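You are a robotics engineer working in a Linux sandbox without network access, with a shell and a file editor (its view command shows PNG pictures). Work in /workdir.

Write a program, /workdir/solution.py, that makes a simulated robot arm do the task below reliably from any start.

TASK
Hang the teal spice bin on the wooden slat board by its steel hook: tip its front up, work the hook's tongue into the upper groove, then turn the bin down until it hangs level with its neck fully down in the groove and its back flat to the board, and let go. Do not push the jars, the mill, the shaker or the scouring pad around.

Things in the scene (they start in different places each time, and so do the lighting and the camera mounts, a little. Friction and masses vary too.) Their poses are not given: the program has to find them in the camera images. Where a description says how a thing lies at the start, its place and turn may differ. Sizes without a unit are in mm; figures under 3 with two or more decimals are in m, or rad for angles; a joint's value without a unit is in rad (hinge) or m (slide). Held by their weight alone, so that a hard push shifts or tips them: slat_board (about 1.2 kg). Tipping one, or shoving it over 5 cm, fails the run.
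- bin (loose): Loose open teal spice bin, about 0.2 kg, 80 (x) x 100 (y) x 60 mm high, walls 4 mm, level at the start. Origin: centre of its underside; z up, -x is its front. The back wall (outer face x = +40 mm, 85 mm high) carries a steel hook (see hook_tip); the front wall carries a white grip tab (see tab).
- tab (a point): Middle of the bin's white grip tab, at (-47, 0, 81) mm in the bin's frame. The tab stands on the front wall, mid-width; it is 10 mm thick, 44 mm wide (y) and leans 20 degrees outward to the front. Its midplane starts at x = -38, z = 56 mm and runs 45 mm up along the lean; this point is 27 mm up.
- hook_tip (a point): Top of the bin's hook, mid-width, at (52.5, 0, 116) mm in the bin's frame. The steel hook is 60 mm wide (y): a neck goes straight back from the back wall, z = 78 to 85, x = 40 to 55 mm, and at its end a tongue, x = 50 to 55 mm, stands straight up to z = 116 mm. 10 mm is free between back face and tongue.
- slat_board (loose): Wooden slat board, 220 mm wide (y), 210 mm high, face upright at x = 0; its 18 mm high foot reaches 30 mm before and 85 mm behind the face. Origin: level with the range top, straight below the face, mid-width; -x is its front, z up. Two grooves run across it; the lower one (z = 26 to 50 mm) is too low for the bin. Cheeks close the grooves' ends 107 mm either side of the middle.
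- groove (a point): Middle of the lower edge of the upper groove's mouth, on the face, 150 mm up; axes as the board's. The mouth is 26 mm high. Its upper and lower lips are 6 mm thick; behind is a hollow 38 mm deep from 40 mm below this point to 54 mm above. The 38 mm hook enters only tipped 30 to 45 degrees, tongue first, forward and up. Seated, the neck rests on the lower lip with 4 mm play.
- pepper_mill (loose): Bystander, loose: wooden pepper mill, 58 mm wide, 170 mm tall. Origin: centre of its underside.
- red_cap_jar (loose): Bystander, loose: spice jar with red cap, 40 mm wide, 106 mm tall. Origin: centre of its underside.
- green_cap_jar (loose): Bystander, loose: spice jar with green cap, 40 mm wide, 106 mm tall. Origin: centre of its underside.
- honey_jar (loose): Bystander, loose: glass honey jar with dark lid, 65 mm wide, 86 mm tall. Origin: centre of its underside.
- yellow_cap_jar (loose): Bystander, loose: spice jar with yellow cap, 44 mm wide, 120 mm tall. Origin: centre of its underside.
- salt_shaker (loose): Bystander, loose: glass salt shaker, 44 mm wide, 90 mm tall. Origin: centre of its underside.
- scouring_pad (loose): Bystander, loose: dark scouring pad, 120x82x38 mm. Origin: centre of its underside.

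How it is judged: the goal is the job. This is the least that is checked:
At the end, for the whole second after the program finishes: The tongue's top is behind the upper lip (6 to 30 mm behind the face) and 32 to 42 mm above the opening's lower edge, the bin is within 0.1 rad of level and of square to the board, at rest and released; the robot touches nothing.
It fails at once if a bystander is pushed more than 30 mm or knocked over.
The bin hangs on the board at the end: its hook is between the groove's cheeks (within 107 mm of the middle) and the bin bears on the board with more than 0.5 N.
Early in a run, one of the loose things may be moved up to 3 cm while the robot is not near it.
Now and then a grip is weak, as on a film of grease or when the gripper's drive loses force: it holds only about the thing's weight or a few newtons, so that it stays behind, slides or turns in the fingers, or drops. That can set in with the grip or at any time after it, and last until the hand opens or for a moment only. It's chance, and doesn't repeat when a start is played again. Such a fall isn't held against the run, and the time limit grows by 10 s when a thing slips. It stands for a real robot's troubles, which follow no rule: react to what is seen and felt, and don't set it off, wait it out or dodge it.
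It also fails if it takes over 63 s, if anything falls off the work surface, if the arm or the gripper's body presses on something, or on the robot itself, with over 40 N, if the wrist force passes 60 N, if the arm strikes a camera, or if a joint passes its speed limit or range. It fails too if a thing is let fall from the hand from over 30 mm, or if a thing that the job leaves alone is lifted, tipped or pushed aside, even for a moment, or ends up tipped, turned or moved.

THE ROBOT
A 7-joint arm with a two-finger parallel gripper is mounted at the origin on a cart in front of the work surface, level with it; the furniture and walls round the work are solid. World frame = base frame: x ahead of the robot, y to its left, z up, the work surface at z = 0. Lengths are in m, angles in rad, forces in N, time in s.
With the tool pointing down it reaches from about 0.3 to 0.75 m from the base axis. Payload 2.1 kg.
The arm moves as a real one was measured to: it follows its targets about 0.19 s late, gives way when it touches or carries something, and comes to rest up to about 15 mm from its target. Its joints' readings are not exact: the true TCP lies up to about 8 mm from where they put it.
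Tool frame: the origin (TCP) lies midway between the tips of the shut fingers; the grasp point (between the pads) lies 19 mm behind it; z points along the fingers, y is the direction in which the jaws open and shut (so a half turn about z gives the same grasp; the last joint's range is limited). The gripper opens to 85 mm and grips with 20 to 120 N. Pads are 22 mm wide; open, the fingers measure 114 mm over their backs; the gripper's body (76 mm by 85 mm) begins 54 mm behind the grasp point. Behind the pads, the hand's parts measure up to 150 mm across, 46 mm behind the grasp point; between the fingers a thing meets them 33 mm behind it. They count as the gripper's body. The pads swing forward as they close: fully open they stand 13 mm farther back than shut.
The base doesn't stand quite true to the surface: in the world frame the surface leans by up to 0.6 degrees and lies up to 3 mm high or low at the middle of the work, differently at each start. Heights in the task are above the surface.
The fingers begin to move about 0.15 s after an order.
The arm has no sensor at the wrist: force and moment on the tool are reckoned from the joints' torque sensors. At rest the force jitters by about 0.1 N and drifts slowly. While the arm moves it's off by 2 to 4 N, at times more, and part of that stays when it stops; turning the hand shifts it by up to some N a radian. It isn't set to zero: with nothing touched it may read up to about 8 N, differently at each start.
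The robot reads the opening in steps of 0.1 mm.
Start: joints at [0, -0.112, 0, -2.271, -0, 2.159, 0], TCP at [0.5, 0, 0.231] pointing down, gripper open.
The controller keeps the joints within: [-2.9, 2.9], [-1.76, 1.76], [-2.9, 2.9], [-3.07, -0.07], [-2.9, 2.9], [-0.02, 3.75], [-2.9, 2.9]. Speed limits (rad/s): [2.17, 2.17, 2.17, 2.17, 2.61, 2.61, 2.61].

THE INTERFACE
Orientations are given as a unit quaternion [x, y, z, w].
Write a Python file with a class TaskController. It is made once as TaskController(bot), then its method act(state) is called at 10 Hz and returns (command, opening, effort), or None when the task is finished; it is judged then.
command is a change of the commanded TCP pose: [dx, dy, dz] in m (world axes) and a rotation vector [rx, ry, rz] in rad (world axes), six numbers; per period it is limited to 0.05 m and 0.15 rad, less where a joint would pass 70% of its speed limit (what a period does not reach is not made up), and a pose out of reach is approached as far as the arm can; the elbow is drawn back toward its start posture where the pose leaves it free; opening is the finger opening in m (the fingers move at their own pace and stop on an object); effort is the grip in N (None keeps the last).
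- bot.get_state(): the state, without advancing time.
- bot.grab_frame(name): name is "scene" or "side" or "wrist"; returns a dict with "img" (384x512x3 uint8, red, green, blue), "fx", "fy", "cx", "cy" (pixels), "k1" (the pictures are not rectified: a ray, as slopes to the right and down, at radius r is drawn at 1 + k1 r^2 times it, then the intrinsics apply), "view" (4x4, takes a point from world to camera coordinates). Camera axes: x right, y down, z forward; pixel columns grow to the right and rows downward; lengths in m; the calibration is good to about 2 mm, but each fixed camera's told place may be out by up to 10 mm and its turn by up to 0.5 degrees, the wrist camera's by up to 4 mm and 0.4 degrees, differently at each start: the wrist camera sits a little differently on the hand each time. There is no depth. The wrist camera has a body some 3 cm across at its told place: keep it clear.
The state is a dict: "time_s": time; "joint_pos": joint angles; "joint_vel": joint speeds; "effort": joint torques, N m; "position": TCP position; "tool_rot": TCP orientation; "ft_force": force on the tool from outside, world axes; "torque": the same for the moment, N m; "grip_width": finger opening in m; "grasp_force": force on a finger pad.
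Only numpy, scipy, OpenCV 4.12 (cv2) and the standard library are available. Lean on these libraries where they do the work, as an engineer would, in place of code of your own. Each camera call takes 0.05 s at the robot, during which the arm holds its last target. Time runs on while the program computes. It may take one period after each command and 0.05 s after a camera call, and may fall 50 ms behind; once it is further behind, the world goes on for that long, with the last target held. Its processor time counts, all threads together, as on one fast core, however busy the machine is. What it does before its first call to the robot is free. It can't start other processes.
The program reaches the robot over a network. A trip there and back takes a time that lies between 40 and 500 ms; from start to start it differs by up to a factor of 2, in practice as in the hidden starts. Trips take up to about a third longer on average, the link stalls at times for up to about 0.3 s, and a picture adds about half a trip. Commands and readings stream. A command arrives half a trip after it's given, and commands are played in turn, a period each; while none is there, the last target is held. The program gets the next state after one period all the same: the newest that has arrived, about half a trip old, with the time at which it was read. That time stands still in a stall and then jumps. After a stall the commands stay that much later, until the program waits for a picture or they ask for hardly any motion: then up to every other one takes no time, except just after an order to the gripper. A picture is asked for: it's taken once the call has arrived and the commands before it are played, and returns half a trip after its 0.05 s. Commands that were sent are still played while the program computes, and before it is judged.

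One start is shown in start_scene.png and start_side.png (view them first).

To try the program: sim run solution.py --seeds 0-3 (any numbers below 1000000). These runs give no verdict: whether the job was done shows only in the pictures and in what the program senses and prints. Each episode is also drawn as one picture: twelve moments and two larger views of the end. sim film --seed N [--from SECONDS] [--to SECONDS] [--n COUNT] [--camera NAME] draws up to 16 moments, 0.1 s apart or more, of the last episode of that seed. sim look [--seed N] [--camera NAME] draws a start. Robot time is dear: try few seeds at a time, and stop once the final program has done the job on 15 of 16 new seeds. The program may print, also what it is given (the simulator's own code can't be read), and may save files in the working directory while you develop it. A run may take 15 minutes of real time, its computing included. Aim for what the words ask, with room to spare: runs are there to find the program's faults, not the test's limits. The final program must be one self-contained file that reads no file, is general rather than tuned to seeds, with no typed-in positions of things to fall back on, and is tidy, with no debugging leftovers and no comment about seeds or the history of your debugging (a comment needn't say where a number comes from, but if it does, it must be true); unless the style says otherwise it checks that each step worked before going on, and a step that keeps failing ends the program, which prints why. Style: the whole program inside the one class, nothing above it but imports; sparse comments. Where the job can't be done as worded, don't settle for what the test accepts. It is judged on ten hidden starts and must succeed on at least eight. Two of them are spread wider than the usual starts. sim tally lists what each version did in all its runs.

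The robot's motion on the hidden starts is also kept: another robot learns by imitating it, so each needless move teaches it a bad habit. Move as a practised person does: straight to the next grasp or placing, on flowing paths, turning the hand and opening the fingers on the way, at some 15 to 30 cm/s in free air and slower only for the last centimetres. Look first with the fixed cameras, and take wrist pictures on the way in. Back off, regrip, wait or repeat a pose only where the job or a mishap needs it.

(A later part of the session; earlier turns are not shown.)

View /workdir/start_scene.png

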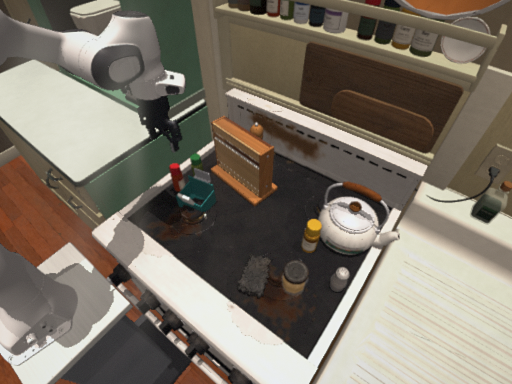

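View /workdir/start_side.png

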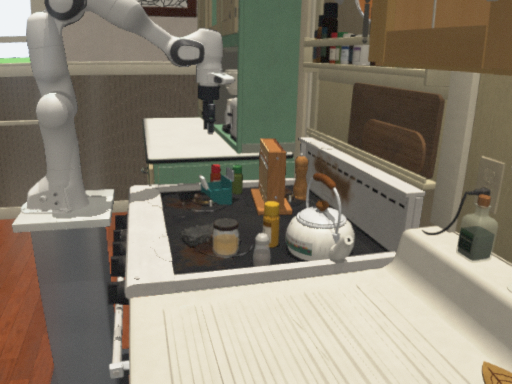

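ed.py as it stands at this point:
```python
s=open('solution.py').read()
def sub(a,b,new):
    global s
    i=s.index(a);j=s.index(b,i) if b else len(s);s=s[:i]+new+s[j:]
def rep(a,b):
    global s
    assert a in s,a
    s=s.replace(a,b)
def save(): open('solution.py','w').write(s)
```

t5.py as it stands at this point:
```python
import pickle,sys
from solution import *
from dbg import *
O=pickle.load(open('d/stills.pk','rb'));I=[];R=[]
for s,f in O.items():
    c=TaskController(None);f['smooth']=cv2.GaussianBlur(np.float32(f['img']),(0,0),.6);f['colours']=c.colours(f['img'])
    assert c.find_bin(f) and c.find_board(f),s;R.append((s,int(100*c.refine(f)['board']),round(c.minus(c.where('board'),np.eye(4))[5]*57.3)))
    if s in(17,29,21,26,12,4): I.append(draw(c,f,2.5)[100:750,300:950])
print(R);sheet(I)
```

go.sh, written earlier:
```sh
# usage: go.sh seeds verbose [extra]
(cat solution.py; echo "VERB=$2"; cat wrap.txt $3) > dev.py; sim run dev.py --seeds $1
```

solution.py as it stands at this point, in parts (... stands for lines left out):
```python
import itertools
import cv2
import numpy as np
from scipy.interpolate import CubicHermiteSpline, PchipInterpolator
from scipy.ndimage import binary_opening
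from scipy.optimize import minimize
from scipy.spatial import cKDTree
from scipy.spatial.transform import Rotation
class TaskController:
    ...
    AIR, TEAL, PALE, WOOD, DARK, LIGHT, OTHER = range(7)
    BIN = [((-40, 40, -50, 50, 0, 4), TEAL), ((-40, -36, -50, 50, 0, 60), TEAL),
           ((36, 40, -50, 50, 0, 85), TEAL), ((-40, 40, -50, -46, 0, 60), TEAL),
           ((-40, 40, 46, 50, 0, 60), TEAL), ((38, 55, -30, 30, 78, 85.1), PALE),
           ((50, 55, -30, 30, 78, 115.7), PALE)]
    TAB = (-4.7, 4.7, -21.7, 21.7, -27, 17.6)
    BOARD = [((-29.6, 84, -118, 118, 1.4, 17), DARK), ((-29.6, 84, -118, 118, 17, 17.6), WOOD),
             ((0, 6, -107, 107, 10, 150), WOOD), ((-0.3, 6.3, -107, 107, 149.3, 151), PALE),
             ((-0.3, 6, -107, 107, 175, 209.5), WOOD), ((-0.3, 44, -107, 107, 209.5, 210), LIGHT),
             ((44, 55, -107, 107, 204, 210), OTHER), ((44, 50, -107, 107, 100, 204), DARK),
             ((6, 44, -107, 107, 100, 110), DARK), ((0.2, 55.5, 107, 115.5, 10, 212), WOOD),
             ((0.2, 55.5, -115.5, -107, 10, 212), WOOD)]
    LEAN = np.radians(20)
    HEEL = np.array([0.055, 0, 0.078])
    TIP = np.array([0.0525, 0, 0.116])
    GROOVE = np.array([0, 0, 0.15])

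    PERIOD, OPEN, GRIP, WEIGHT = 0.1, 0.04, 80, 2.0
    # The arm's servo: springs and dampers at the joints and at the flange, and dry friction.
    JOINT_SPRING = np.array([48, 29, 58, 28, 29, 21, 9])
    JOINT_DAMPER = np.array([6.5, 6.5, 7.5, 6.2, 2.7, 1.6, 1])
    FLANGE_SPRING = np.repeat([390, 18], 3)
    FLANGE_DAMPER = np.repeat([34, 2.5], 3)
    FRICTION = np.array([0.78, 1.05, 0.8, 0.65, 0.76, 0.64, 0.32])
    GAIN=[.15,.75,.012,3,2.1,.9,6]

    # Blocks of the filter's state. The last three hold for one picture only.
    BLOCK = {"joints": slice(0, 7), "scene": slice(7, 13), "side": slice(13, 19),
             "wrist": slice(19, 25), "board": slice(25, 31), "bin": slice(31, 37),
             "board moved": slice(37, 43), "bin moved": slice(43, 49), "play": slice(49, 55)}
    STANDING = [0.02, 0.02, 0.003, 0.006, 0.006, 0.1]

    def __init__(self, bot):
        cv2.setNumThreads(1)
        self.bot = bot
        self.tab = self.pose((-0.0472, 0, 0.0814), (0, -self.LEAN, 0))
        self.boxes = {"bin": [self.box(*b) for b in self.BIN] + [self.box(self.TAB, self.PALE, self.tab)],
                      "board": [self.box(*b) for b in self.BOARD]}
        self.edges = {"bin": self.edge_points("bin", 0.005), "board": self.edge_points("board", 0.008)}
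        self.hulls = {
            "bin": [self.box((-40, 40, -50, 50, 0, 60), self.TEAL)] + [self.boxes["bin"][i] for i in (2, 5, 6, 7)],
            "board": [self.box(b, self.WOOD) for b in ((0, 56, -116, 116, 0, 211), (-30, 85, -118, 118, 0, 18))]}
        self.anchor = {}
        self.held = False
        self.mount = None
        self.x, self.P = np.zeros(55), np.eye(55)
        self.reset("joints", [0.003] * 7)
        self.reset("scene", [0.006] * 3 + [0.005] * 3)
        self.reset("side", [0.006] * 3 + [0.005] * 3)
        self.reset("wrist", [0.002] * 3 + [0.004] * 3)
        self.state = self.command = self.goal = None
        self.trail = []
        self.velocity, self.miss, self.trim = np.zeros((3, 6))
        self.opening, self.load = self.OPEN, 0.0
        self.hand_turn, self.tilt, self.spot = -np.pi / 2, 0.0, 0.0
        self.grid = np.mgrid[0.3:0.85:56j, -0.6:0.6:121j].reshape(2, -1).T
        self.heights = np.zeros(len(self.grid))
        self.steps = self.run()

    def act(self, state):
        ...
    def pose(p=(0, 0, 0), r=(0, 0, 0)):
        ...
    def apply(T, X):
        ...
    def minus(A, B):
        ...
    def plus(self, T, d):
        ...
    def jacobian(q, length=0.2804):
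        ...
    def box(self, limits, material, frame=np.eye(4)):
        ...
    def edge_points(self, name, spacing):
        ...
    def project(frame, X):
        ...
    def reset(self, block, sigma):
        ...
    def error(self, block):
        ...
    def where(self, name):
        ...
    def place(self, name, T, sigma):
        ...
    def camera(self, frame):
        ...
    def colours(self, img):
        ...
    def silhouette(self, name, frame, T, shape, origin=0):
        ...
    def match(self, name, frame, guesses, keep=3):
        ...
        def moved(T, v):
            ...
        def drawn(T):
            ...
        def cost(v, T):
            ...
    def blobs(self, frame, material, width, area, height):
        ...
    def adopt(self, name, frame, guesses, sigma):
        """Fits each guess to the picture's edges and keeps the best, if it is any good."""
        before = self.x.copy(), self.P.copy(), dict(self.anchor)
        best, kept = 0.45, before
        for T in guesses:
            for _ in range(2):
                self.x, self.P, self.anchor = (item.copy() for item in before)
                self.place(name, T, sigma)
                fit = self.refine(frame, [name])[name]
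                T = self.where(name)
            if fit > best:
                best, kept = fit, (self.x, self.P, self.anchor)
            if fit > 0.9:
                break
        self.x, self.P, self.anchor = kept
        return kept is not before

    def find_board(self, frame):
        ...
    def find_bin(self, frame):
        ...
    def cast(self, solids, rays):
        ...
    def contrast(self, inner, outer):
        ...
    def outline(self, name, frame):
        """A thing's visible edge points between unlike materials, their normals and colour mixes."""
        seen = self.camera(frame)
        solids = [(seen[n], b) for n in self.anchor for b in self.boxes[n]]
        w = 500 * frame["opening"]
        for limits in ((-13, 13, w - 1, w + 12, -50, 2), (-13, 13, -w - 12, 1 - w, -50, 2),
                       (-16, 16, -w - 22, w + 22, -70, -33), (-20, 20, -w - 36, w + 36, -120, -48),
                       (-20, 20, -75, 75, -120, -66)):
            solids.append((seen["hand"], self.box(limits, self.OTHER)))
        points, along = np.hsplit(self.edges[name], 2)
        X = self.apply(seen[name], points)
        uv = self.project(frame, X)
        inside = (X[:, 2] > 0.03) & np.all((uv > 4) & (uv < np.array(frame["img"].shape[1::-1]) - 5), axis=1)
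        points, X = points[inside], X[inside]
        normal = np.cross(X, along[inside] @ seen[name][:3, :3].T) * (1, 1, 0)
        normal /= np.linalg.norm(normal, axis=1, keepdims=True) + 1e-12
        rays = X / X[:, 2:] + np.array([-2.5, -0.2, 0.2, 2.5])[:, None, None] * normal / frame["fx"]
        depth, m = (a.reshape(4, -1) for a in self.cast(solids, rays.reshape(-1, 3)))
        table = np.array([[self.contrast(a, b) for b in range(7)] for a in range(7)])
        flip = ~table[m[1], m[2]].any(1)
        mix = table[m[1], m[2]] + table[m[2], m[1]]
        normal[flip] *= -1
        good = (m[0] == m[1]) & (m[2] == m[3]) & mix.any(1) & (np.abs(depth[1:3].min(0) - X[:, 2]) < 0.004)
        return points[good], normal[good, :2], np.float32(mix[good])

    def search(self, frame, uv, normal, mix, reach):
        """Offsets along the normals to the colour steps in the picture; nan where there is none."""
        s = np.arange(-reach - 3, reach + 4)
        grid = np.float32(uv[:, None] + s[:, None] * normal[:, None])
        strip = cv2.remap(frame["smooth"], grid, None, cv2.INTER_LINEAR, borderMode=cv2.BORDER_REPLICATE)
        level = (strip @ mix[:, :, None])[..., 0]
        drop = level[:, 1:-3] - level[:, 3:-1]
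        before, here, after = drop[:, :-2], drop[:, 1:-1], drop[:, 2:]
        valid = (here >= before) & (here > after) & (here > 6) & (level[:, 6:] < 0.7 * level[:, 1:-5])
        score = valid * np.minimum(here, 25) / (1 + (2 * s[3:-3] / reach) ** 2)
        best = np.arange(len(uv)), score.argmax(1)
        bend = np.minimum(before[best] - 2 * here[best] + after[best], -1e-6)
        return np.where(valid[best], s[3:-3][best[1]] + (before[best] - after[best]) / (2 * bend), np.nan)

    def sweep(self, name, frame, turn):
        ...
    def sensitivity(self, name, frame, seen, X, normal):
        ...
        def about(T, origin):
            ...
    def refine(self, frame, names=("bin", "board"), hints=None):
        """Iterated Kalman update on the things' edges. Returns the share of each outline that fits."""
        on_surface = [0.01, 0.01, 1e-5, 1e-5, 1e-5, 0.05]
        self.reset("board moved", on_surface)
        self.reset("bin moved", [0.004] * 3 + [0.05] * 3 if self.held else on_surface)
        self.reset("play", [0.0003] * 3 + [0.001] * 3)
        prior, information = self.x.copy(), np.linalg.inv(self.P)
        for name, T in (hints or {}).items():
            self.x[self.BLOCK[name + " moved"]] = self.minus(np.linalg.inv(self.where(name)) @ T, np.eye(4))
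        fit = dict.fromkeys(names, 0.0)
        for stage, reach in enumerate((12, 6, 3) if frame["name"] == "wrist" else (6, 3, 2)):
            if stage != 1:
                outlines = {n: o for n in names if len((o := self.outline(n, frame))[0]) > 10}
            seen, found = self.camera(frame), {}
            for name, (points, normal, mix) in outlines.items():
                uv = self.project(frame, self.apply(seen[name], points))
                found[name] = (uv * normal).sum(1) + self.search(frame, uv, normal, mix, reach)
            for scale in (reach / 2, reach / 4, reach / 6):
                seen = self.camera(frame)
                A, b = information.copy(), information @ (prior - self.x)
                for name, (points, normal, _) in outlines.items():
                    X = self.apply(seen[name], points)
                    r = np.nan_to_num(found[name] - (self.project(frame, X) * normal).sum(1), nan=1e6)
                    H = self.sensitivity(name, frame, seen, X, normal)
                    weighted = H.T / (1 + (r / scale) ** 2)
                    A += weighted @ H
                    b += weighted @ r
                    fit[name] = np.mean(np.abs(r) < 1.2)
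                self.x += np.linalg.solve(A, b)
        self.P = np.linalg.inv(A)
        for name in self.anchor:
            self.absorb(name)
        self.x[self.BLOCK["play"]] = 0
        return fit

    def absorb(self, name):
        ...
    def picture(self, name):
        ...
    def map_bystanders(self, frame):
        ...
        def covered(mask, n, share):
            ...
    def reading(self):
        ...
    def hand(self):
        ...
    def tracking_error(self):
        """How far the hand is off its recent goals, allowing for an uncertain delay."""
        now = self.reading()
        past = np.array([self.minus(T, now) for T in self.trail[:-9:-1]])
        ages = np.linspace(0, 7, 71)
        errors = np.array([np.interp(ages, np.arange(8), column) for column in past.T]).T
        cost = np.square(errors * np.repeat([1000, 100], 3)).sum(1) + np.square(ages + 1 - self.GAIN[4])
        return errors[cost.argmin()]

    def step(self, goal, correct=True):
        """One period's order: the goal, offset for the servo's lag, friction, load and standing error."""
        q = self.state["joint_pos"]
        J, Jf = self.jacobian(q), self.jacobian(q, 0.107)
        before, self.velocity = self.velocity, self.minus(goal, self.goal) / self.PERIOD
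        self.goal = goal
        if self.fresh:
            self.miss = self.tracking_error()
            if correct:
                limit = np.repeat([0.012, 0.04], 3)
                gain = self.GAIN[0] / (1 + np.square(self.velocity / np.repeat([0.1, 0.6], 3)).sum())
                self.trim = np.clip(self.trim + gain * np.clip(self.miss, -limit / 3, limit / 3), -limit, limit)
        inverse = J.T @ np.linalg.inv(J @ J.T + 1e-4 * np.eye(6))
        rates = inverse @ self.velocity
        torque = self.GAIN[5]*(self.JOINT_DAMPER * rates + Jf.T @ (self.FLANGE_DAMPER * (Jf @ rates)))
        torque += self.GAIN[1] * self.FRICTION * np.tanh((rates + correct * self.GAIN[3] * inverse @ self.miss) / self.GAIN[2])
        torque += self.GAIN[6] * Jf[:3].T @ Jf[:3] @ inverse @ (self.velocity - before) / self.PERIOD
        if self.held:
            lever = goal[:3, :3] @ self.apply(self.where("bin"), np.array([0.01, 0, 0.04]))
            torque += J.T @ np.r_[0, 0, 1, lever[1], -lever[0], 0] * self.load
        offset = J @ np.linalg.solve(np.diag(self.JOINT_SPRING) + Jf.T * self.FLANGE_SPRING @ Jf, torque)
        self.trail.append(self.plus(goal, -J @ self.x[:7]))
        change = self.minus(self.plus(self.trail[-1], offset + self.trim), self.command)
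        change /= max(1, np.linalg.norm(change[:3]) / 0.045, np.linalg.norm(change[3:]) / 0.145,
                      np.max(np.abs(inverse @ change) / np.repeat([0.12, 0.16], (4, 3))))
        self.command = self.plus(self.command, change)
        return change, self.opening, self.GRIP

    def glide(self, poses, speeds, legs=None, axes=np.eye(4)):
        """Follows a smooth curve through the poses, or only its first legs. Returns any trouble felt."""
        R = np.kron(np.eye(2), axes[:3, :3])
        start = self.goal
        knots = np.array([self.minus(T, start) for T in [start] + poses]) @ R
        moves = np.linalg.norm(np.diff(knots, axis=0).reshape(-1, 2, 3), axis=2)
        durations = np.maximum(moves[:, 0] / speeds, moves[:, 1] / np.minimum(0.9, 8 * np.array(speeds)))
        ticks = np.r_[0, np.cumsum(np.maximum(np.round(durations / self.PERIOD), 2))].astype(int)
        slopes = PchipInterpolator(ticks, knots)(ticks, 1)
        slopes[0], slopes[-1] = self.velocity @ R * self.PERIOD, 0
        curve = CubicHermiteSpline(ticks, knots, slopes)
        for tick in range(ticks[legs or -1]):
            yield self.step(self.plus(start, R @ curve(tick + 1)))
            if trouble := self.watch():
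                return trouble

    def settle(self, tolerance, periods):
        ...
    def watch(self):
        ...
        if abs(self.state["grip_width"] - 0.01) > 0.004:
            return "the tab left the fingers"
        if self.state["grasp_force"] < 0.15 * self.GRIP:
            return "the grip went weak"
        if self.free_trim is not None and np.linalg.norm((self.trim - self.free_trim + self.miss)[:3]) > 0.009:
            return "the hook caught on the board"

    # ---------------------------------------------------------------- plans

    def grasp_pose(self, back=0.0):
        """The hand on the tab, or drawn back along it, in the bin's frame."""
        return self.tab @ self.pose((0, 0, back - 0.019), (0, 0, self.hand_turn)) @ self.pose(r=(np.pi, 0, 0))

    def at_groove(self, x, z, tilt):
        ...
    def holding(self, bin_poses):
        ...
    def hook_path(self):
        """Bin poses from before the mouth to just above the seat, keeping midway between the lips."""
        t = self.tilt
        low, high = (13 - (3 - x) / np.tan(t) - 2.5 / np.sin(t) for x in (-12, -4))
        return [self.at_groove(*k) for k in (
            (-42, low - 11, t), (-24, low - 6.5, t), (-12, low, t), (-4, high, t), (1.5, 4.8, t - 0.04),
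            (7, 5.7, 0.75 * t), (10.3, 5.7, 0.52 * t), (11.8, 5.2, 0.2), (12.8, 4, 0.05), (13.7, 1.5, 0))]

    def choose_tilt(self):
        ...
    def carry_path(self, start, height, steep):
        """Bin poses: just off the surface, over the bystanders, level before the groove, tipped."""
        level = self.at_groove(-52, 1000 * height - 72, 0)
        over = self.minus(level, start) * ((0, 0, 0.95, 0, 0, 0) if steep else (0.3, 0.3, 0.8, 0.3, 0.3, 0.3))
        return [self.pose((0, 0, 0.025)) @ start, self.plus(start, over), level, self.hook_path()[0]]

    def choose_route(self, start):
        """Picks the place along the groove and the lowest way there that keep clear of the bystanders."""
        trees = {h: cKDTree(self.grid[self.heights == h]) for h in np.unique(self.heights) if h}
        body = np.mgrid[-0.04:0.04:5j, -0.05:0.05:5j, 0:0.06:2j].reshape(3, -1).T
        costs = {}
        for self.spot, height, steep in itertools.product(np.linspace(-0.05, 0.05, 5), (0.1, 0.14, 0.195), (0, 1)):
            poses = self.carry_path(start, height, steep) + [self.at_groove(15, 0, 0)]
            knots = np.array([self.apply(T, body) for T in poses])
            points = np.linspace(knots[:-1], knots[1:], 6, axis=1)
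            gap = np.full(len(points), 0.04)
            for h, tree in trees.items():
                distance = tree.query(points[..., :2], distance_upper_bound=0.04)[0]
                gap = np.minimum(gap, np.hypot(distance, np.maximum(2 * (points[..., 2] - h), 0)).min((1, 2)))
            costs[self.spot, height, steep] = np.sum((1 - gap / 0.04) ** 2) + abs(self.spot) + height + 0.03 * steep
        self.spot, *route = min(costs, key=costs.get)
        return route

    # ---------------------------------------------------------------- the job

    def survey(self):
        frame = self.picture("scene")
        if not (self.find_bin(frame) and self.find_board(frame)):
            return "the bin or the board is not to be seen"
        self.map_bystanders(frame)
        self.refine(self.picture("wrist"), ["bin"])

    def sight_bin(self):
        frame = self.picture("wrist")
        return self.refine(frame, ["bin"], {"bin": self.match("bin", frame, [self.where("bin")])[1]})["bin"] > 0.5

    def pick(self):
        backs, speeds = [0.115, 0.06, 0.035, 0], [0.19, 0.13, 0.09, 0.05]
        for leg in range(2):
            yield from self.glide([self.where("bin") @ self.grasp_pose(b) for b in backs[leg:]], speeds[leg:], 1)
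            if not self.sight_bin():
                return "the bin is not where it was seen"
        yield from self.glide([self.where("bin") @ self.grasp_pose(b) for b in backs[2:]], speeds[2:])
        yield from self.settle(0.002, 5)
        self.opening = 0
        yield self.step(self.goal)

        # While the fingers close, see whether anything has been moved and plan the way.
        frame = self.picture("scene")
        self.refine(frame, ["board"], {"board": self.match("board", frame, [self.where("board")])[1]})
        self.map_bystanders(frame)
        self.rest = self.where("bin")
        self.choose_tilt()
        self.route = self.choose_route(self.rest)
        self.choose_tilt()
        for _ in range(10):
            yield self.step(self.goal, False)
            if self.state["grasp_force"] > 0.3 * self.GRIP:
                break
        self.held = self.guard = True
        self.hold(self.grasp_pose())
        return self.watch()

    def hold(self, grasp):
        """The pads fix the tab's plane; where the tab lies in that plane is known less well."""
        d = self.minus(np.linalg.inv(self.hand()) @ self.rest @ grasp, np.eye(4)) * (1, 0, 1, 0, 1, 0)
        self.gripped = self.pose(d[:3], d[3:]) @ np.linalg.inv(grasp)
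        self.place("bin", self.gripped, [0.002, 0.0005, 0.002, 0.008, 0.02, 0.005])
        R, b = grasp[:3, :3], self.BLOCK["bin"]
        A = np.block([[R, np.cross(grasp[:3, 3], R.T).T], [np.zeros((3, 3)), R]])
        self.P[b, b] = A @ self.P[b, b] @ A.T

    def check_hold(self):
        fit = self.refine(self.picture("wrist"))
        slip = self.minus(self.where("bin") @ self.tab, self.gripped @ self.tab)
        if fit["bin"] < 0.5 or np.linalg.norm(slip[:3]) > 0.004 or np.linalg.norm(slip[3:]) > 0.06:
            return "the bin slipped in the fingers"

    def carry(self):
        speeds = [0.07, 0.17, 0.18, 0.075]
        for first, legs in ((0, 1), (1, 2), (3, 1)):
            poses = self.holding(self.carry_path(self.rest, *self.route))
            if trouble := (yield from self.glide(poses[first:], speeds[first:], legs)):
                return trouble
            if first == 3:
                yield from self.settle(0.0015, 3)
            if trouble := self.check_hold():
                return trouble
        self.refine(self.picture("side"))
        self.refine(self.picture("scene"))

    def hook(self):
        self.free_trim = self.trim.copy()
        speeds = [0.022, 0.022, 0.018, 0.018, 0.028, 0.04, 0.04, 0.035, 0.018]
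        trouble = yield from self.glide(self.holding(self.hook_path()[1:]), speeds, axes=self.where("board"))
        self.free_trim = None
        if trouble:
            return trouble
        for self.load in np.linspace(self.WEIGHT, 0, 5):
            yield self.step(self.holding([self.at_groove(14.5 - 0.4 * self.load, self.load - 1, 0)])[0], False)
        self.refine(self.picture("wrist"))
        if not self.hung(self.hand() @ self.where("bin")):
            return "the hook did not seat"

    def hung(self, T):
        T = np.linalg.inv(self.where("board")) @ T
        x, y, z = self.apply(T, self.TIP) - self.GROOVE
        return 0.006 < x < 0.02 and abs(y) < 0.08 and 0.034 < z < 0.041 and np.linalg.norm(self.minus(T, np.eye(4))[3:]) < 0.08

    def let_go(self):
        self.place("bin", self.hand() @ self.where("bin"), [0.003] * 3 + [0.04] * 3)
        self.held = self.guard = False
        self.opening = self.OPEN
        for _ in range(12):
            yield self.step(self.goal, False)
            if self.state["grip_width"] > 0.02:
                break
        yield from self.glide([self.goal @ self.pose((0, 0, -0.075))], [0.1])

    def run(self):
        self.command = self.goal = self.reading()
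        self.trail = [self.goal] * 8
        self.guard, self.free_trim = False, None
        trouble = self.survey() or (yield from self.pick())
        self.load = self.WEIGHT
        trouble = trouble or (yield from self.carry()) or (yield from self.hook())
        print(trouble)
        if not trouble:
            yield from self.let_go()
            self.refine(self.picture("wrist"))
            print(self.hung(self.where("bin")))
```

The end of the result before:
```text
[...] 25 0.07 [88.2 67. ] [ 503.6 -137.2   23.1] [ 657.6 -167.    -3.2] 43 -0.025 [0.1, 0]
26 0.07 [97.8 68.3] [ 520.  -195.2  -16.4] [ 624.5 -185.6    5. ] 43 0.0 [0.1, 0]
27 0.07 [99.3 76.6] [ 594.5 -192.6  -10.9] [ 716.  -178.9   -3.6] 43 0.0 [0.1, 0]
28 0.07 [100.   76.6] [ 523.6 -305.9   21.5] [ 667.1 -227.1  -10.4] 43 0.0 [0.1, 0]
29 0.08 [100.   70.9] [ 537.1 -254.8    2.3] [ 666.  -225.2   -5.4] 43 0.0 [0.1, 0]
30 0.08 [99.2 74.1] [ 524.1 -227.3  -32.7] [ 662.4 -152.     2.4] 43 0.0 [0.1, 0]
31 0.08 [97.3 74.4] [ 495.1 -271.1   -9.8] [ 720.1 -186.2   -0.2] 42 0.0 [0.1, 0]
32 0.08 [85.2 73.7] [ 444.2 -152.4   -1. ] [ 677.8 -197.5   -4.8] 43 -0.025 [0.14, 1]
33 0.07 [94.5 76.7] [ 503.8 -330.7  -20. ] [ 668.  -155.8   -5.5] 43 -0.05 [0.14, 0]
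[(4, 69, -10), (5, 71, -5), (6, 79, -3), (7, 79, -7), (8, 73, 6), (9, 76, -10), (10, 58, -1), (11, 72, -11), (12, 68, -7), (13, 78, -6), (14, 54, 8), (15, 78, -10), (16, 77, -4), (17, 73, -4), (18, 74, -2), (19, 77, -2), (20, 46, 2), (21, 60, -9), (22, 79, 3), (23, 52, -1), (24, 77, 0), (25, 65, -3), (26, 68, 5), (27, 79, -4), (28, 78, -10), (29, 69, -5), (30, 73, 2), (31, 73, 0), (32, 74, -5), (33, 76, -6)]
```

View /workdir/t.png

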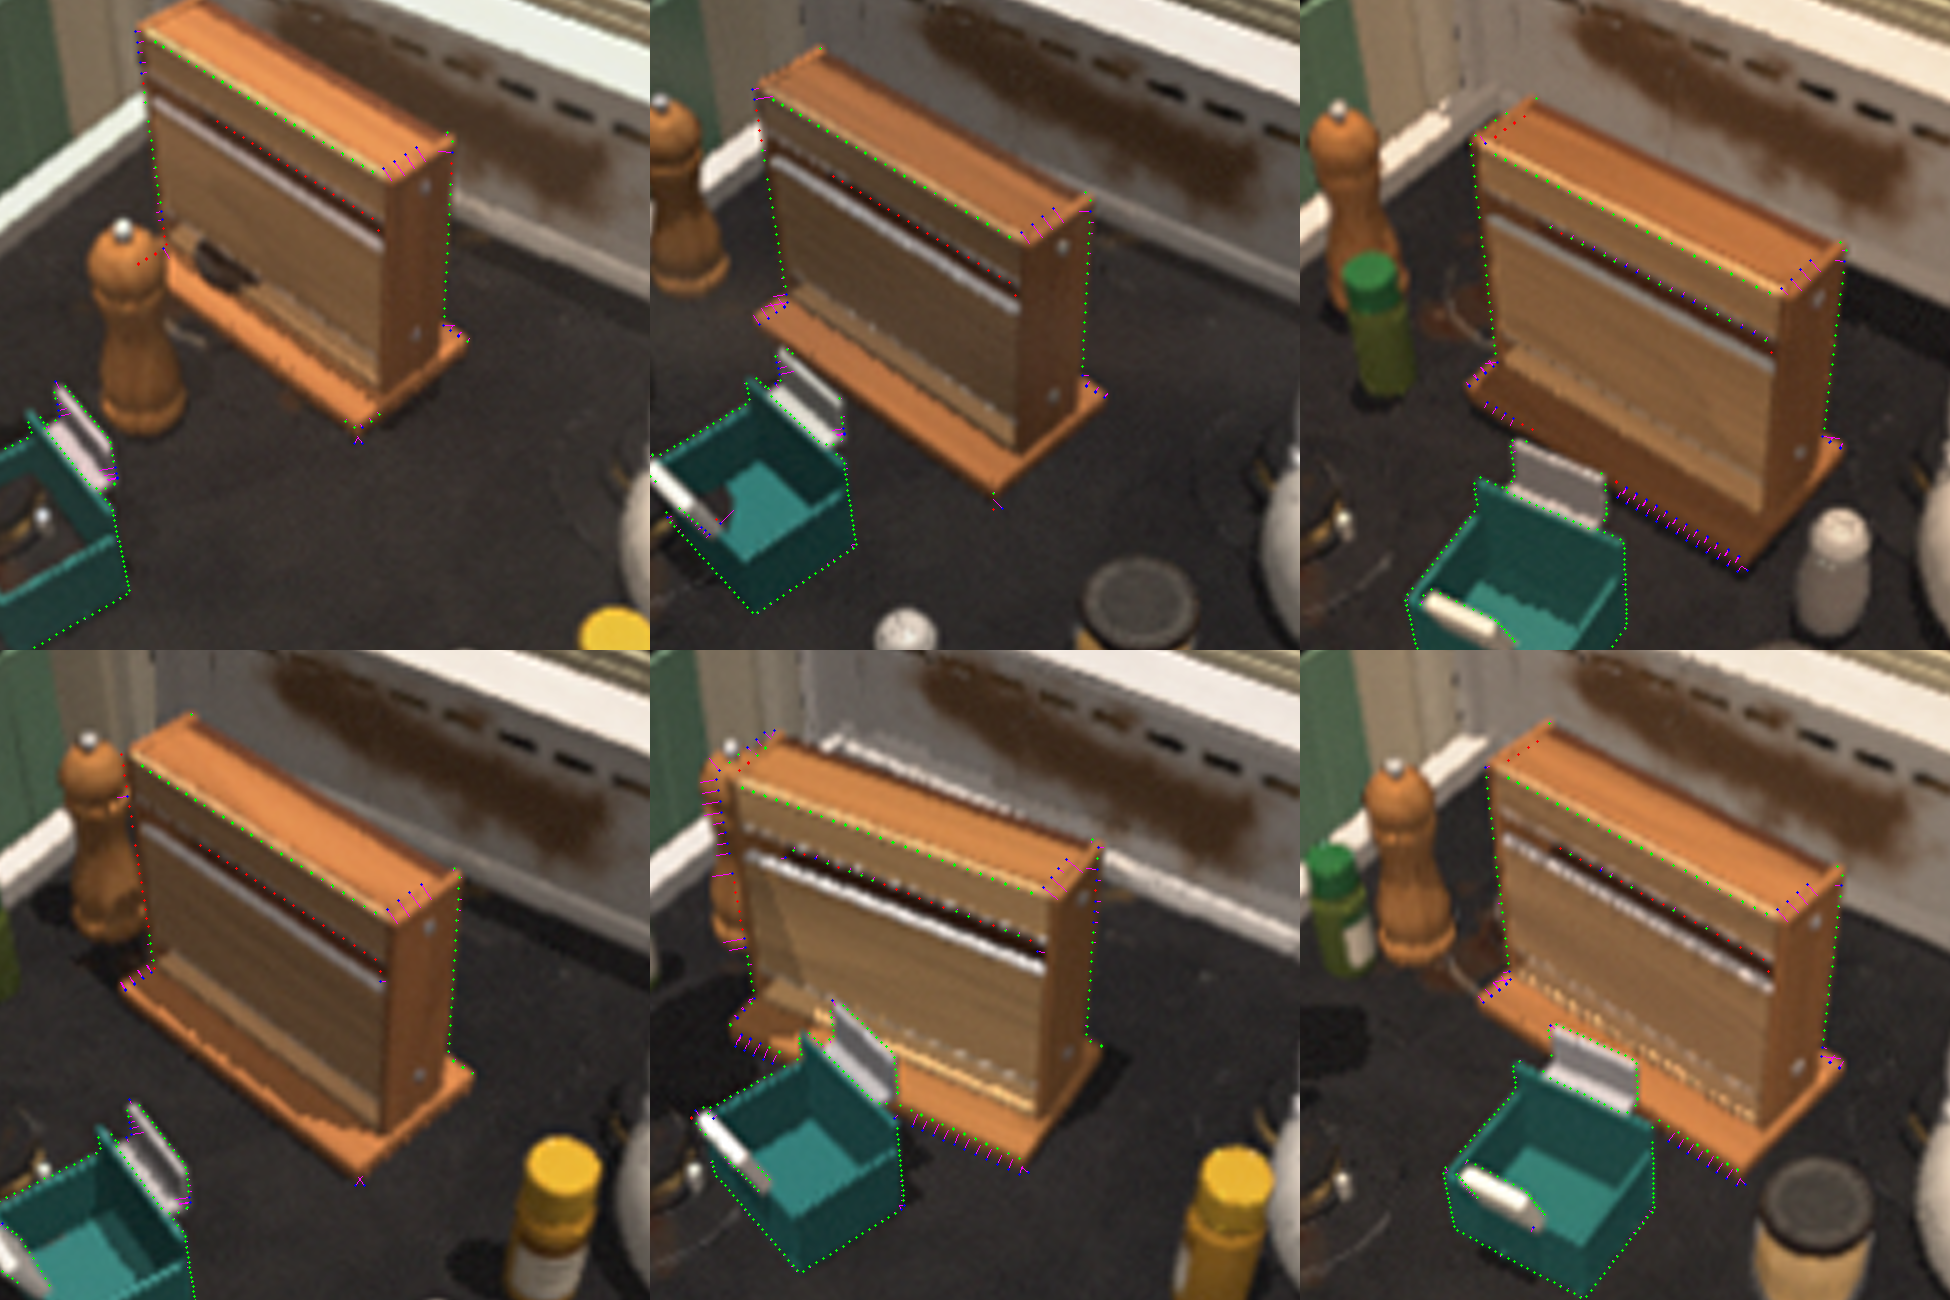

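```bash
cd /workdir; python3 - <<'E'
from ed import *
rep("""        flip = ~table""","""        if frame["name"] != "wrist":  # From afar the foot's shaded side merges with the range top.
            m[m == self.DARK] = self.AIR
        flip = ~table""")
rep("""& (here > 6) & (level[:, 6:] < 0.7 * level[:, 1:-5])
""","""& (here > 6)
        valid &= np.minimum(level[:, 5:-1], level[:, 6:]) < 0.7 * level[:, 1:-5]
""")
rep("weighted = H.T / (1 + (r / scale) ** 2)",'''trust = 0.1 if name == "board" and frame["name"] != "wrist" else 1
                    weighted = trust * H.T / (1 + (r / scale) ** 2)''')
rep("((-0.3, 44, -107, 107, 209.5, 210), LIGHT),\n             ((44, 55,","((-0.3, 18, -107, 107, 209.5, 210), LIGHT),\n             ((18, 55,")
rep("best, kept = 0.45, before","best, kept = 0.4, before")
rep("    GAIN=[.15,.75,.012,3,2.1,.9,6]\n","    FLANGE_MASS = 6\n")
for a,b in(("ages + 1 - self.GAIN[4]","ages - 1.1"),("self.GAIN[0]","0.15"),("self.GAIN[5]*","0.9 * "),("self.GAIN[1]","0.75"),("self.GAIN[3]","3"),("self.GAIN[2]","0.012"),("self.GAIN[6]","self.FLANGE_MASS")): rep(a,b)
rep("""        self.steps = self.run()
""","""        self.fresh = self.guarded = False
        self.rest = self.gripped = self.route = self.free_trim = None
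        self.steps = self.run()
""")
sub("    def glide(","    # ---------------------------------------------------------------- plans",'''    def glide(self, poses, speeds, legs=None):
        """Follows a smooth curve through hand poses, or only its first legs. Returns any trouble felt."""
        speeds = np.array(speeds)
        moves = np.array([np.linalg.norm(self.minus(b, a).reshape(2, 3), axis=1)
                          for a, b in zip([self.goal] + poses, poses)])
        durations = np.maximum(moves[:, 0] / speeds, moves[:, 1] / np.minimum(0.9, 8 * speeds))
        ticks = np.r_[0, np.cumsum(np.maximum(np.round(durations / self.PERIOD), 2))].astype(int)

        # With the bin in hand it is the hook's tip that follows the curve.
        pivot = self.pose(self.apply(self.where("bin"), self.TIP)) if self.held else np.eye(4)
        start, axes = self.goal @ pivot, np.kron(np.eye(2), self.where("board")[:3, :3])
        knots = np.array([self.minus(T @ pivot, start) for T in [self.goal] + poses]) @ axes
        slopes = PchipInterpolator(ticks, knots)(ticks, 1)
        slopes[0], slopes[-1] = self.minus(self.plus(self.goal, self.velocity * self.PERIOD) @ pivot, start) @ axes, 0
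        curve = CubicHermiteSpline(ticks, knots, slopes)
        for tick in range(ticks[legs or -1]):
            yield self.step(self.plus(start, axes @ curve(tick + 1)) @ np.linalg.inv(pivot))
            if self.guarded and (trouble := self.feel()):
                return trouble

    def wait(self, done, periods, correct=False):
        for _ in range(periods):
            yield self.step(self.goal, correct)
            if done():
                return True
        return False

    def arrived(self):
        return np.linalg.norm(self.minus(self.goal, self.hand())[:3]) < 0.003

    def has_tab(self):
        return abs(self.state["grip_width"] - 0.0095) < 0.003

    def feel(self):
        if not self.has_tab() or self.state["grasp_force"] < 0.2 * self.GRIP:
            return self.SLIPPED
        if self.free_trim is not None:
            strain = (self.trim - self.free_trim + self.miss)[:3] @ self.where("board")[:3, :3]
            if np.hypot(strain[0], strain[2]) > 0.012:
                return self.CAUGHT

''')
rep("    PERIOD, OPEN",'''    SLIPPED, CAUGHT = "the bin slipped in the fingers", "the hook caught on the board"
    PERIOD, OPEN''')
rep("(13.7, 1.5, 0))]","(14, 1.5, 0.005))]")
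rep("self.at_groove(-52,","self.at_groove(-62,")
rep("(-42, low - 11, t)","(-44, low - 11, t)")
rep("np.linspace(-0.05, 0.05, 5)","np.linspace(-0.045, 0.045, 5)")
sub("    def survey(",None,'''    def survey(self):
        frame = self.picture("scene")
        if not (self.find_bin(frame) and self.find_board(frame)):
            return "the bin or the board is not to be seen"
        self.map_bystanders(frame)
        self.sight_bin()

    def sight_bin(self):
        """Corrects the loose bin's pose from a wrist picture, unless it cannot be made out."""
        frame, before = self.picture("wrist"), (self.x.copy(), self.P.copy())
        for search in (False, True):
            hints = {"bin": self.match("bin", frame, [self.where("bin")])[1]} if search else None
            if self.refine(frame, ["bin"], hints)["bin"] > (0.5 if search else 0.75):
                return True
            self.x, self.P = (a.copy() for a in before)
        return False

    def sight_board(self):
        """Checks from afar whether the board has been moved."""
        frame = self.picture("scene")
        self.refine(frame, ["board"], {"board": self.sweep("board", frame, 0.24)})
        return frame

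    def sight_both(self):
        frame, before = self.picture("wrist"), (self.x.copy(), self.P.copy())
        board = self.where("board")
        fit = self.refine(frame)
        if fit["bin"] < 0.5:
            self.x, self.P = before
        elif fit["board"] < 0.6 or np.linalg.norm(self.minus(self.where("board"), board)[:3]) > 0.008:
            self.x, self.P = before
            self.sight_board()
            fit = self.refine(frame)
        return fit

    def pick(self):
        backs, speeds = [0.115, 0.06, 0.035, 0], [0.19, 0.13, 0.09, 0.05]
        for leg in range(2):
            yield from self.glide([self.where("bin") @ self.grasp_pose(b) for b in backs[leg:]], speeds[leg:], 1)
            if not self.sight_bin():
                return "the bin is not where it was seen"
        yield from self.glide([self.where("bin") @ self.grasp_pose(b) for b in backs[2:]], speeds[2:])
        yield from self.wait(self.arrived, 6, correct=True)
        self.opening = 0
        yield self.step(self.goal)

        # While the fingers close, see whether anything has been moved and plan the way.
        self.map_bystanders(self.sight_board())
        self.rest = self.where("bin")
        self.choose_tilt()
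        self.route = self.choose_route(self.rest)
        self.choose_tilt()
        yield from self.wait(lambda: self.has_tab() and self.state["grasp_force"] > 0.6 * self.GRIP, 8)
        self.take_hold()
        return self.feel()

    def take_hold(self):
        """The pads fix the tab's plane; where the tab lies in that plane is known less well."""
        grasp, b = self.grasp_pose(), self.BLOCK["bin"]
        d = self.minus(np.linalg.inv(self.hand()) @ self.rest @ grasp, np.eye(4)) * (1, 0, 1, 0, 1, 0)
        self.gripped = self.pose(d[:3], d[3:]) @ np.linalg.inv(grasp)
        self.place("bin", self.gripped, [0.002, 0.0005, 0.002, 0.008, 0.02, 0.005])
        R = grasp[:3, :3]
        A = np.block([[R, np.cross(grasp[:3, 3], R.T).T], [np.zeros((3, 3)), R]])
        self.P[b, b] = A @ self.P[b, b] @ A.T
        self.held = self.guarded = True

    def check_hold(self, needs_board=False):
        fit = self.sight_both()
        slip = self.minus(self.where("bin") @ self.tab, self.gripped @ self.tab)
        if fit["bin"] < 0.5 or np.linalg.norm(slip[:3]) > 0.004 or np.linalg.norm(slip[3:]) > 0.06:
            return self.SLIPPED
        if needs_board and fit["board"] < 0.35:
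            return "the groove cannot be made out"

    def carry(self):
        self.load = self.WEIGHT
        speeds = [0.07, 0.17, 0.16, 0.075]
        for first, legs in ((0, 1), (1, 2), (3, 1)):
            poses = self.holding(self.carry_path(self.rest, *self.route))
            if trouble := (yield from self.glide(poses[first:], speeds[first:], legs)):
                return trouble
            if first == 3:
                yield from self.wait(self.arrived, 3, correct=True)
            if trouble := self.check_hold(needs_board=first == 1):
                return trouble

    def hook(self):
        self.free_trim = self.trim.copy()
        speeds = [0.024, 0.024, 0.018, 0.018, 0.028, 0.04, 0.042, 0.036, 0.018]
        trouble = yield from self.glide(self.holding(self.hook_path()[1:]), speeds)
        self.free_trim = None
        if trouble:
            return trouble

        # Hand the weight over to the lip, leaning the bin lightly on the board, until it is seen to sit.
        for press in (1.5, 3.0):
            seat = self.holding([self.at_groove(15 + press / 2, -press, 0)])[0]
            for left in range(5, 0, -1):
                self.load *= (left - 1) / left
                yield self.step(self.plus(self.goal, self.minus(seat, self.goal) / left), False)
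            if self.sight_both()["bin"] < 0.5:
                return self.SLIPPED
            if self.hung(self.hand() @ self.where("bin")):
                return None
        return self.CAUGHT

    def hung(self, T):
        T = np.linalg.inv(self.where("board")) @ T
        x, y, z = self.apply(T, self.TIP) - self.GROOVE
        level = np.linalg.norm(self.minus(T, np.eye(4))[3:]) < 0.08
        return level and 0.006 < x < 0.02 and abs(y) < 0.08 and 0.034 < z < 0.0405

    def let_go(self):
        if self.held:
            self.place("bin", self.hand() @ self.where("bin"), [0.003] * 3 + [0.04] * 3)
        self.held = self.guarded = False
        self.opening, self.load = self.OPEN, 0.0
        yield from self.wait(lambda: self.state["grip_width"] > 0.02, 12)
        yield from self.glide([self.goal @ self.pose((0, 0, -0.075))], [0.1])

    def release(self):
        yield from self.let_go()
        yield self.step(self.goal, False)
        if self.sight_both()["bin"] < 0.5 or not self.hung(self.where("bin")):
            return "the bin does not hang level in the groove"

    def run(self):
        self.command = self.goal = self.reading()
        self.trail = [self.goal] * 8
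        trouble = self.survey() or (yield from self.pick())
        trouble = trouble or (yield from self.carry()) or (yield from self.hook()) or (yield from self.release())
        print(trouble)
''')
save()
E
OMP_NUM_THREADS=1 python3 t5.py; sh go.sh 2-5 1
```

```text
[(4, 89, -10), (5, 86, -5), (6, 83, -3), (7, 87, -7), (8, 79, 6), (9, 76, -10), (10, 66, 0), (11, 74, -11), (12, 83, -8), (13, 82, -6), (14, 49, 7), (15, 85, -9), (16, 83, -4), (17, 69, -3), (18, 84, -3), (19, 82, -2), (20, 54, 1), (21, 78, -10), (22, 81, 3), (23, 63, -3), (24, 60, 1), (25, 60, -3), (26, 66, 4), (27, 85, -4), (28, 85, -10), (29, 86, -6), (30, 82, 2), (31, 73, 0), (32, 82, -5), (33, 81, -5)]
seed 2: ran (17.36 s, 0.21 s of it while the program computed)
  peaks (forces smoothed over 0.04 s; joint_speed as a share of its limit): {'wrist_N': 4.44, 'joint_speed': 0.56}
  printed:
    0.1 scene {'bin': 0.96} heel [0. 0. 0. 0. 0. 0.] 
    0.1 scene {'bin': 0.96} heel [0. 0. 0. 0. 0. 0.] 
    0.1 scene {'board': 0.83} heel [ -85.7 -177.4  -72.8   -0.     0.   -42.5] 
    0.1 scene {'board': 0.83} heel [ -84.8 -177.5  -73.1   -0.    -0.   -42.3] 
    0.4 wrist {'bin': 1.0} heel [ -84.1 -176.9  -73.7    0.1   -0.3  -41.9] 
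    3.0 wrist {'bin': 0.99} heel [ -84.4 -177.1  -73.3    0.2   -0.5  -42. ] 
    3.5 wrist {'bin': 0.9} heel [ -84.3 -177.1  -73.4    0.3   -0.6  -42. ] 
    4.9 scene {'board': 0.53} heel [ -98.9 -196.8  -73.5    0.3   -0.6  -42.5] 
    5.6 wrist {'bin': 0.9, 'board': 0.3} heel [ -98.9 -206.3  -44.2   -0.1   -1.9  -42.5] slip [-0.1 -0.  -0.9  0.4 -0.1  0.1]
    5.8 scene {'board': 0.53} heel [ -94.9 -201.3  -32.5   -0.3   -1.4  -42.1] slip [0. 0. 0. 0. 0. 0.]
    5.8 wrist {'bin': 0.9, 'board': 0.35} heel [ -97.  -207.8  -25.7   -0.3   -2.1  -42. ] slip [-0.  -0.  -0.9  0.4 -0.1  0.1]
    7.0 wrist {'bin': 0.99, 'board': 0.85} heel [-68.8   2.5  27.7  -1.3  -0.4   0.7] slip [-0.5  0.  -0.6  0.4  0.1  0.2]
    8.7 wrist {'bin': 1.0, 'board': 1.0} heel [-40.   -1.1 -21.   -0.1  43.6   0. ] slip [-0.8  0.1 -0.9  0.3  0.1  0.2]
    14.6 wrist {'bin': 0.99, 'board': 0.79} heel [12.1 -0.4  1.7 -0.2 -0.2 -0.3] slip [-1.1  0.  -0.7  0.2  0.2  0.2]
    16.0 wrist {'bin': 0.95, 'board': 0.84} heel [10.4 -0.9  2.7 -0.5 -3.  -0.7] 
    the bin does not hang level in the groove
    r56902 end [10.4 -0.9  2.7 -0.5 -3.  -0.7] tilt 43 spot 0.0 [0.1, 0] board [ 682.6 -108.4    0. ]
    cam [ 0.3  1.7  0.7 -0.6  5.6  3.2] joints [-0.6 -0.  -0.  -4.3  6.6 -2.5  0.3]
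seed 3: ran (17.42 s, 0.27 s of it while the program computed)
  peaks (forces smoothed over 0.04 s; joint_speed as a share of its limit): {'wrist_N': 4.44, 'joint_speed': 0.58}
  printed:
    0.1 scene {'bin': 0.86} heel [0. 0. 0. 0. 0. 0.] 
    0.1 scene {'bin': 0.86} heel [0. 0. 0. 0. 0. 0.] 
    0.1 scene {'board': 0.86} heel [-66.6 141.7 -73.4  -0.1  -0.  -15.2] 
    0.1 scene {'board': 0.86} heel [-66.8 141.6 -73.3  -0.1  -0.  -15.2] 
    0.4 wrist {'bin': 0.84} heel [-67.4 140.7 -72.1  -0.1  -0.6 -15.1] 
    2.7 wrist {'bin': 0.88} heel [-67.1 140.9 -72.6   0.   -0.8 -15.2] 
    3.3 wrist {'bin': 0.78} heel [-67.2 140.6 -72.5   0.2  -0.9 -15.2] 
    4.6 scene {'board': 0.86} heel [-67.3 140.7 -72.4   0.2  -0.8 -15.2] 
    5.4 wrist {'bin': 0.99, 'board': 0.32} heel [-64.3 137.2 -54.6   0.9  -0.6 -15. ] slip [-0.8 -0.5  0.3  0.  -0.2  0.1]
    5.5 scene {'board': 0.86} heel [-62.7 142.4 -36.2   0.4  -1.3 -15.2] slip [0. 0. 0. 0. 0. 0.]
    5.5 wrist {'bin': 0.99, 'board': 0.32} heel [-75.5 141.8 -36.7   0.7  -1.3 -14.9] slip [-1.  -0.5  0.5  0.  -0.2  0.1]
    6.8 wrist {'bin': 0.97, 'board': 0.88} heel [-56.8  16.3  26.   -0.1   0.3  -0.6] slip [-1.2 -0.6  0.5 -0.1 -0.   0.2]
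    7.0 scene {'board': 0.88} heel [-50.   -0.7  25.5   0.2   0.3   2.1] slip [-0.9 -0.5  0.4  0.  -0.2  0.1]
    7.0 wrist {'bin': 0.97, 'board': 0.86} heel [-48.2   1.4  26.8  -0.3   0.5   0.3] slip [-1.2 -0.5  0.4 -0.  -0.   0.3]
    8.6 wrist {'bin': 0.99, 'board': 0.8} heel [-40.5  -0.3 -20.6   0.1  43.2   0.2] slip [-1.6 -0.4  0.  -0.1 -0.1  0.1]
    14.4 wrist {'bin': 0.99, 'board': 0.77} heel [12.9  0.6 -0.5 -0.1 -0.1 -0.2] slip [-1.7 -0.5 -0.5 -0.1 -0.1  0.2]
    15.9 wrist {'bin': 0.95, 'board': 0.57} heel [12.5  0.1 -0.6 -0.3 -2.3 -0.4] 
    16.0 scene {'board': 0.82} heel [13.   1.  -0.5 -0.1 -0.1 -0.2] 
    16.0 wrist {'bin': 0.95, 'board': 0.57} heel [12.5  0.1 -0.6 -0.3 -2.3 -0.4] 
    None
    r56821 end [12.5  0.1 -0.6 -0.3 -2.3 -0.4] tilt 43 spot 0.0 [0.1, 0] board [ 680.3 -225.2   -0.4]
    cam [-0.2 -0.1  0.5 -0.8  1.5  0.7] joints [-0.5  3.7 -1.3 -4.1  9.  -5.1  0.8]
seed 4: ran (8.12 s, 0.21 s of it while the program computed)
  peaks (forces smoothed over 0.04 s; joint_speed as a share of its limit): {'wrist_N': 3.01, 'joint_speed': 0.69}
  printed:
    0.2 scene {'bin': 0.89} heel [0. 0. 0. 0. 0. 0.] 
    0.2 scene {'bin': 0.89} heel [0. 0. 0. 0. 0. 0.] 
    0.2 scene {'board': 0.86} heel [-192.3  -53.6  -70.7   -0.    -0.    -8.9] 
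    0.2 scene {'board': 0.86} heel [-192.   -53.3  -71.3   -0.    -0.1   -8.9] 
    0.6 wrist {'bin': 0.18} heel [-188.7  -50.1  -76.5   -0.1    0.    -8.8] 
    0.6 wrist {'bin': 0.71} heel [-191.5  -52.   -72.9   -0.    -0.4   -8.7] 
    2.9 wrist {'bin': 0.74} heel [-191.8  -51.9  -72.5   -0.2   -0.4   -8.5] 
    2.9 wrist {'bin': 0.84} heel [-191.8  -52.1  -72.5   -0.2   -0.2   -8.6] 
    3.6 wrist {'bin': 0.77} heel [-191.8  -52.2  -72.3   -0.2   -0.2   -8.6] 
    5.7 scene {'board': 0.87} heel [-191.6  -52.   -72.7   -0.2   -0.3   -8.6] 
    6.5 wrist {'bin': 0.76, 'board': 0.38} heel [-188.3  -53.4  -61.5   -1.4   -0.8   -9.4] slip [-6.   0.2  0.7  0.8  0.3  0.1]
    6.8 scene {'board': 0.87} heel [-184.   -52.6  -46.9   -1.3   -0.8   -8.6] slip [0. 0. 0. 0. 0. 0.]
    6.8 wrist {'bin': 0.75, 'board': 0.38} heel [-186.3  -50.6  -45.5   -1.9   -1.4   -9.3] slip [-6.   0.2  0.7  0.8  0.4  0.1]
    the bin slipped in the fingers
    r56666 end [-186.3  -50.6  -45.5   -1.9   -1.4   -9.3] tilt 43 spot 0.0 [0.195, 1] board [ 713.9 -141.8    0.6]
    cam [-0.2 -2.8  0.4 -3.3  3.9 -0.6] joints [-0.6  1.7 -1.9 -1.5  1.8 -5.   1.6]
seed 5: ran (17.04 s, 0.23 s of it while the program computed)
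  peaks (forces smoothed over 0.04 s; joint_speed as a share of its limit): {'wrist_N': 3.77, 'joint_speed': 0.59}
  printed:
    0.1 scene {'bin': 0.95} heel [0. 0. 0. 0. 0. 0.] 
    0.1 scene {'bin': 0.95} heel [0. 0. 0. 0. 0. 0.] 
    0.1 scene {'board': 0.92} heel [-161.5 -101.5  -72.3   -0.     0.1  -15.9] 
    0.1 scene {'board': 0.92} heel [-161.2 -101.5  -72.6   -0.     0.   -15.9] 
    0.4 wrist {'bin': 0.98} heel [-160.3 -101.1  -73.4    0.    -0.2  -15.9] 
    2.8 wrist {'bin': 0.29} heel [-159.4 -100.6  -74.4   -0.2   -0.1  -16. ] 
    2.8 wrist {'bin': 0.93} heel [-139.6 -110.6  -72.8    0.2   -0.4  -15.7] 
    3.5 wrist {'bin': 0.9} heel [-139.8 -109.9  -72.9    0.2   -0.4  -15.7] 
    4.8 scene {'board': 0.93} heel [-139.7 -109.7  -72.9    0.2   -0.4  -15.7] 
    5.5 wrist {'bin': 0.9, 'board': 0.72} heel [-141.2 -116.8  -47.    -0.9   -1.   -16.1] slip [ 1.   0.1 -0.6  0.2  0.6  0.1]
    6.6 wrist {'bin': 0.94, 'board': 0.86} heel [-63.8   0.7  29.3  -0.4  -0.7   0.3] slip [ 0.8  0.1 -0.2  0.3  0.8  0.2]
    8.4 wrist {'bin': 0.99, 'board': 0.91} heel [-39.5   0.4 -20.7   0.   43.5   0.1] slip [ 0.7  0.1 -0.8  0.2  0.7  0.1]
    14.2 wrist {'bin': 0.97, 'board': 0.78} heel [12.1 -0.8  0.6 -0.1 -0.1 -0.3] slip [ 0.5  0.1 -0.3  0.3  0.7  0. ]
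    15.7 wrist {'bin': 1.0, 'board': 0.85} heel [10.8 -1.6  1.5  0.4 -2.8 -0.1] 
    None
    r55703 end [10.8 -1.6  1.5  0.4 -2.8 -0.1] tilt 43 spot 0.0 [0.1, 0] board [ 689.4 -228.8    0.9]
    cam [ 0.8 -2.6  0.4  1.2  3.7  6.6] joints [-0.4  1.   0.5 -1.3  3.3 -2.7 -3.2]
seed 2 drawn, picture: /workdir/pics/film_10_2.png
seed 3 drawn, picture: /workdir/pics/film_10_3.png
seed 4 drawn, picture: /workdir/pics/film_10_4.png
seed 5 drawn, picture: /workdir/pics/film_10_5.png
4 run
```

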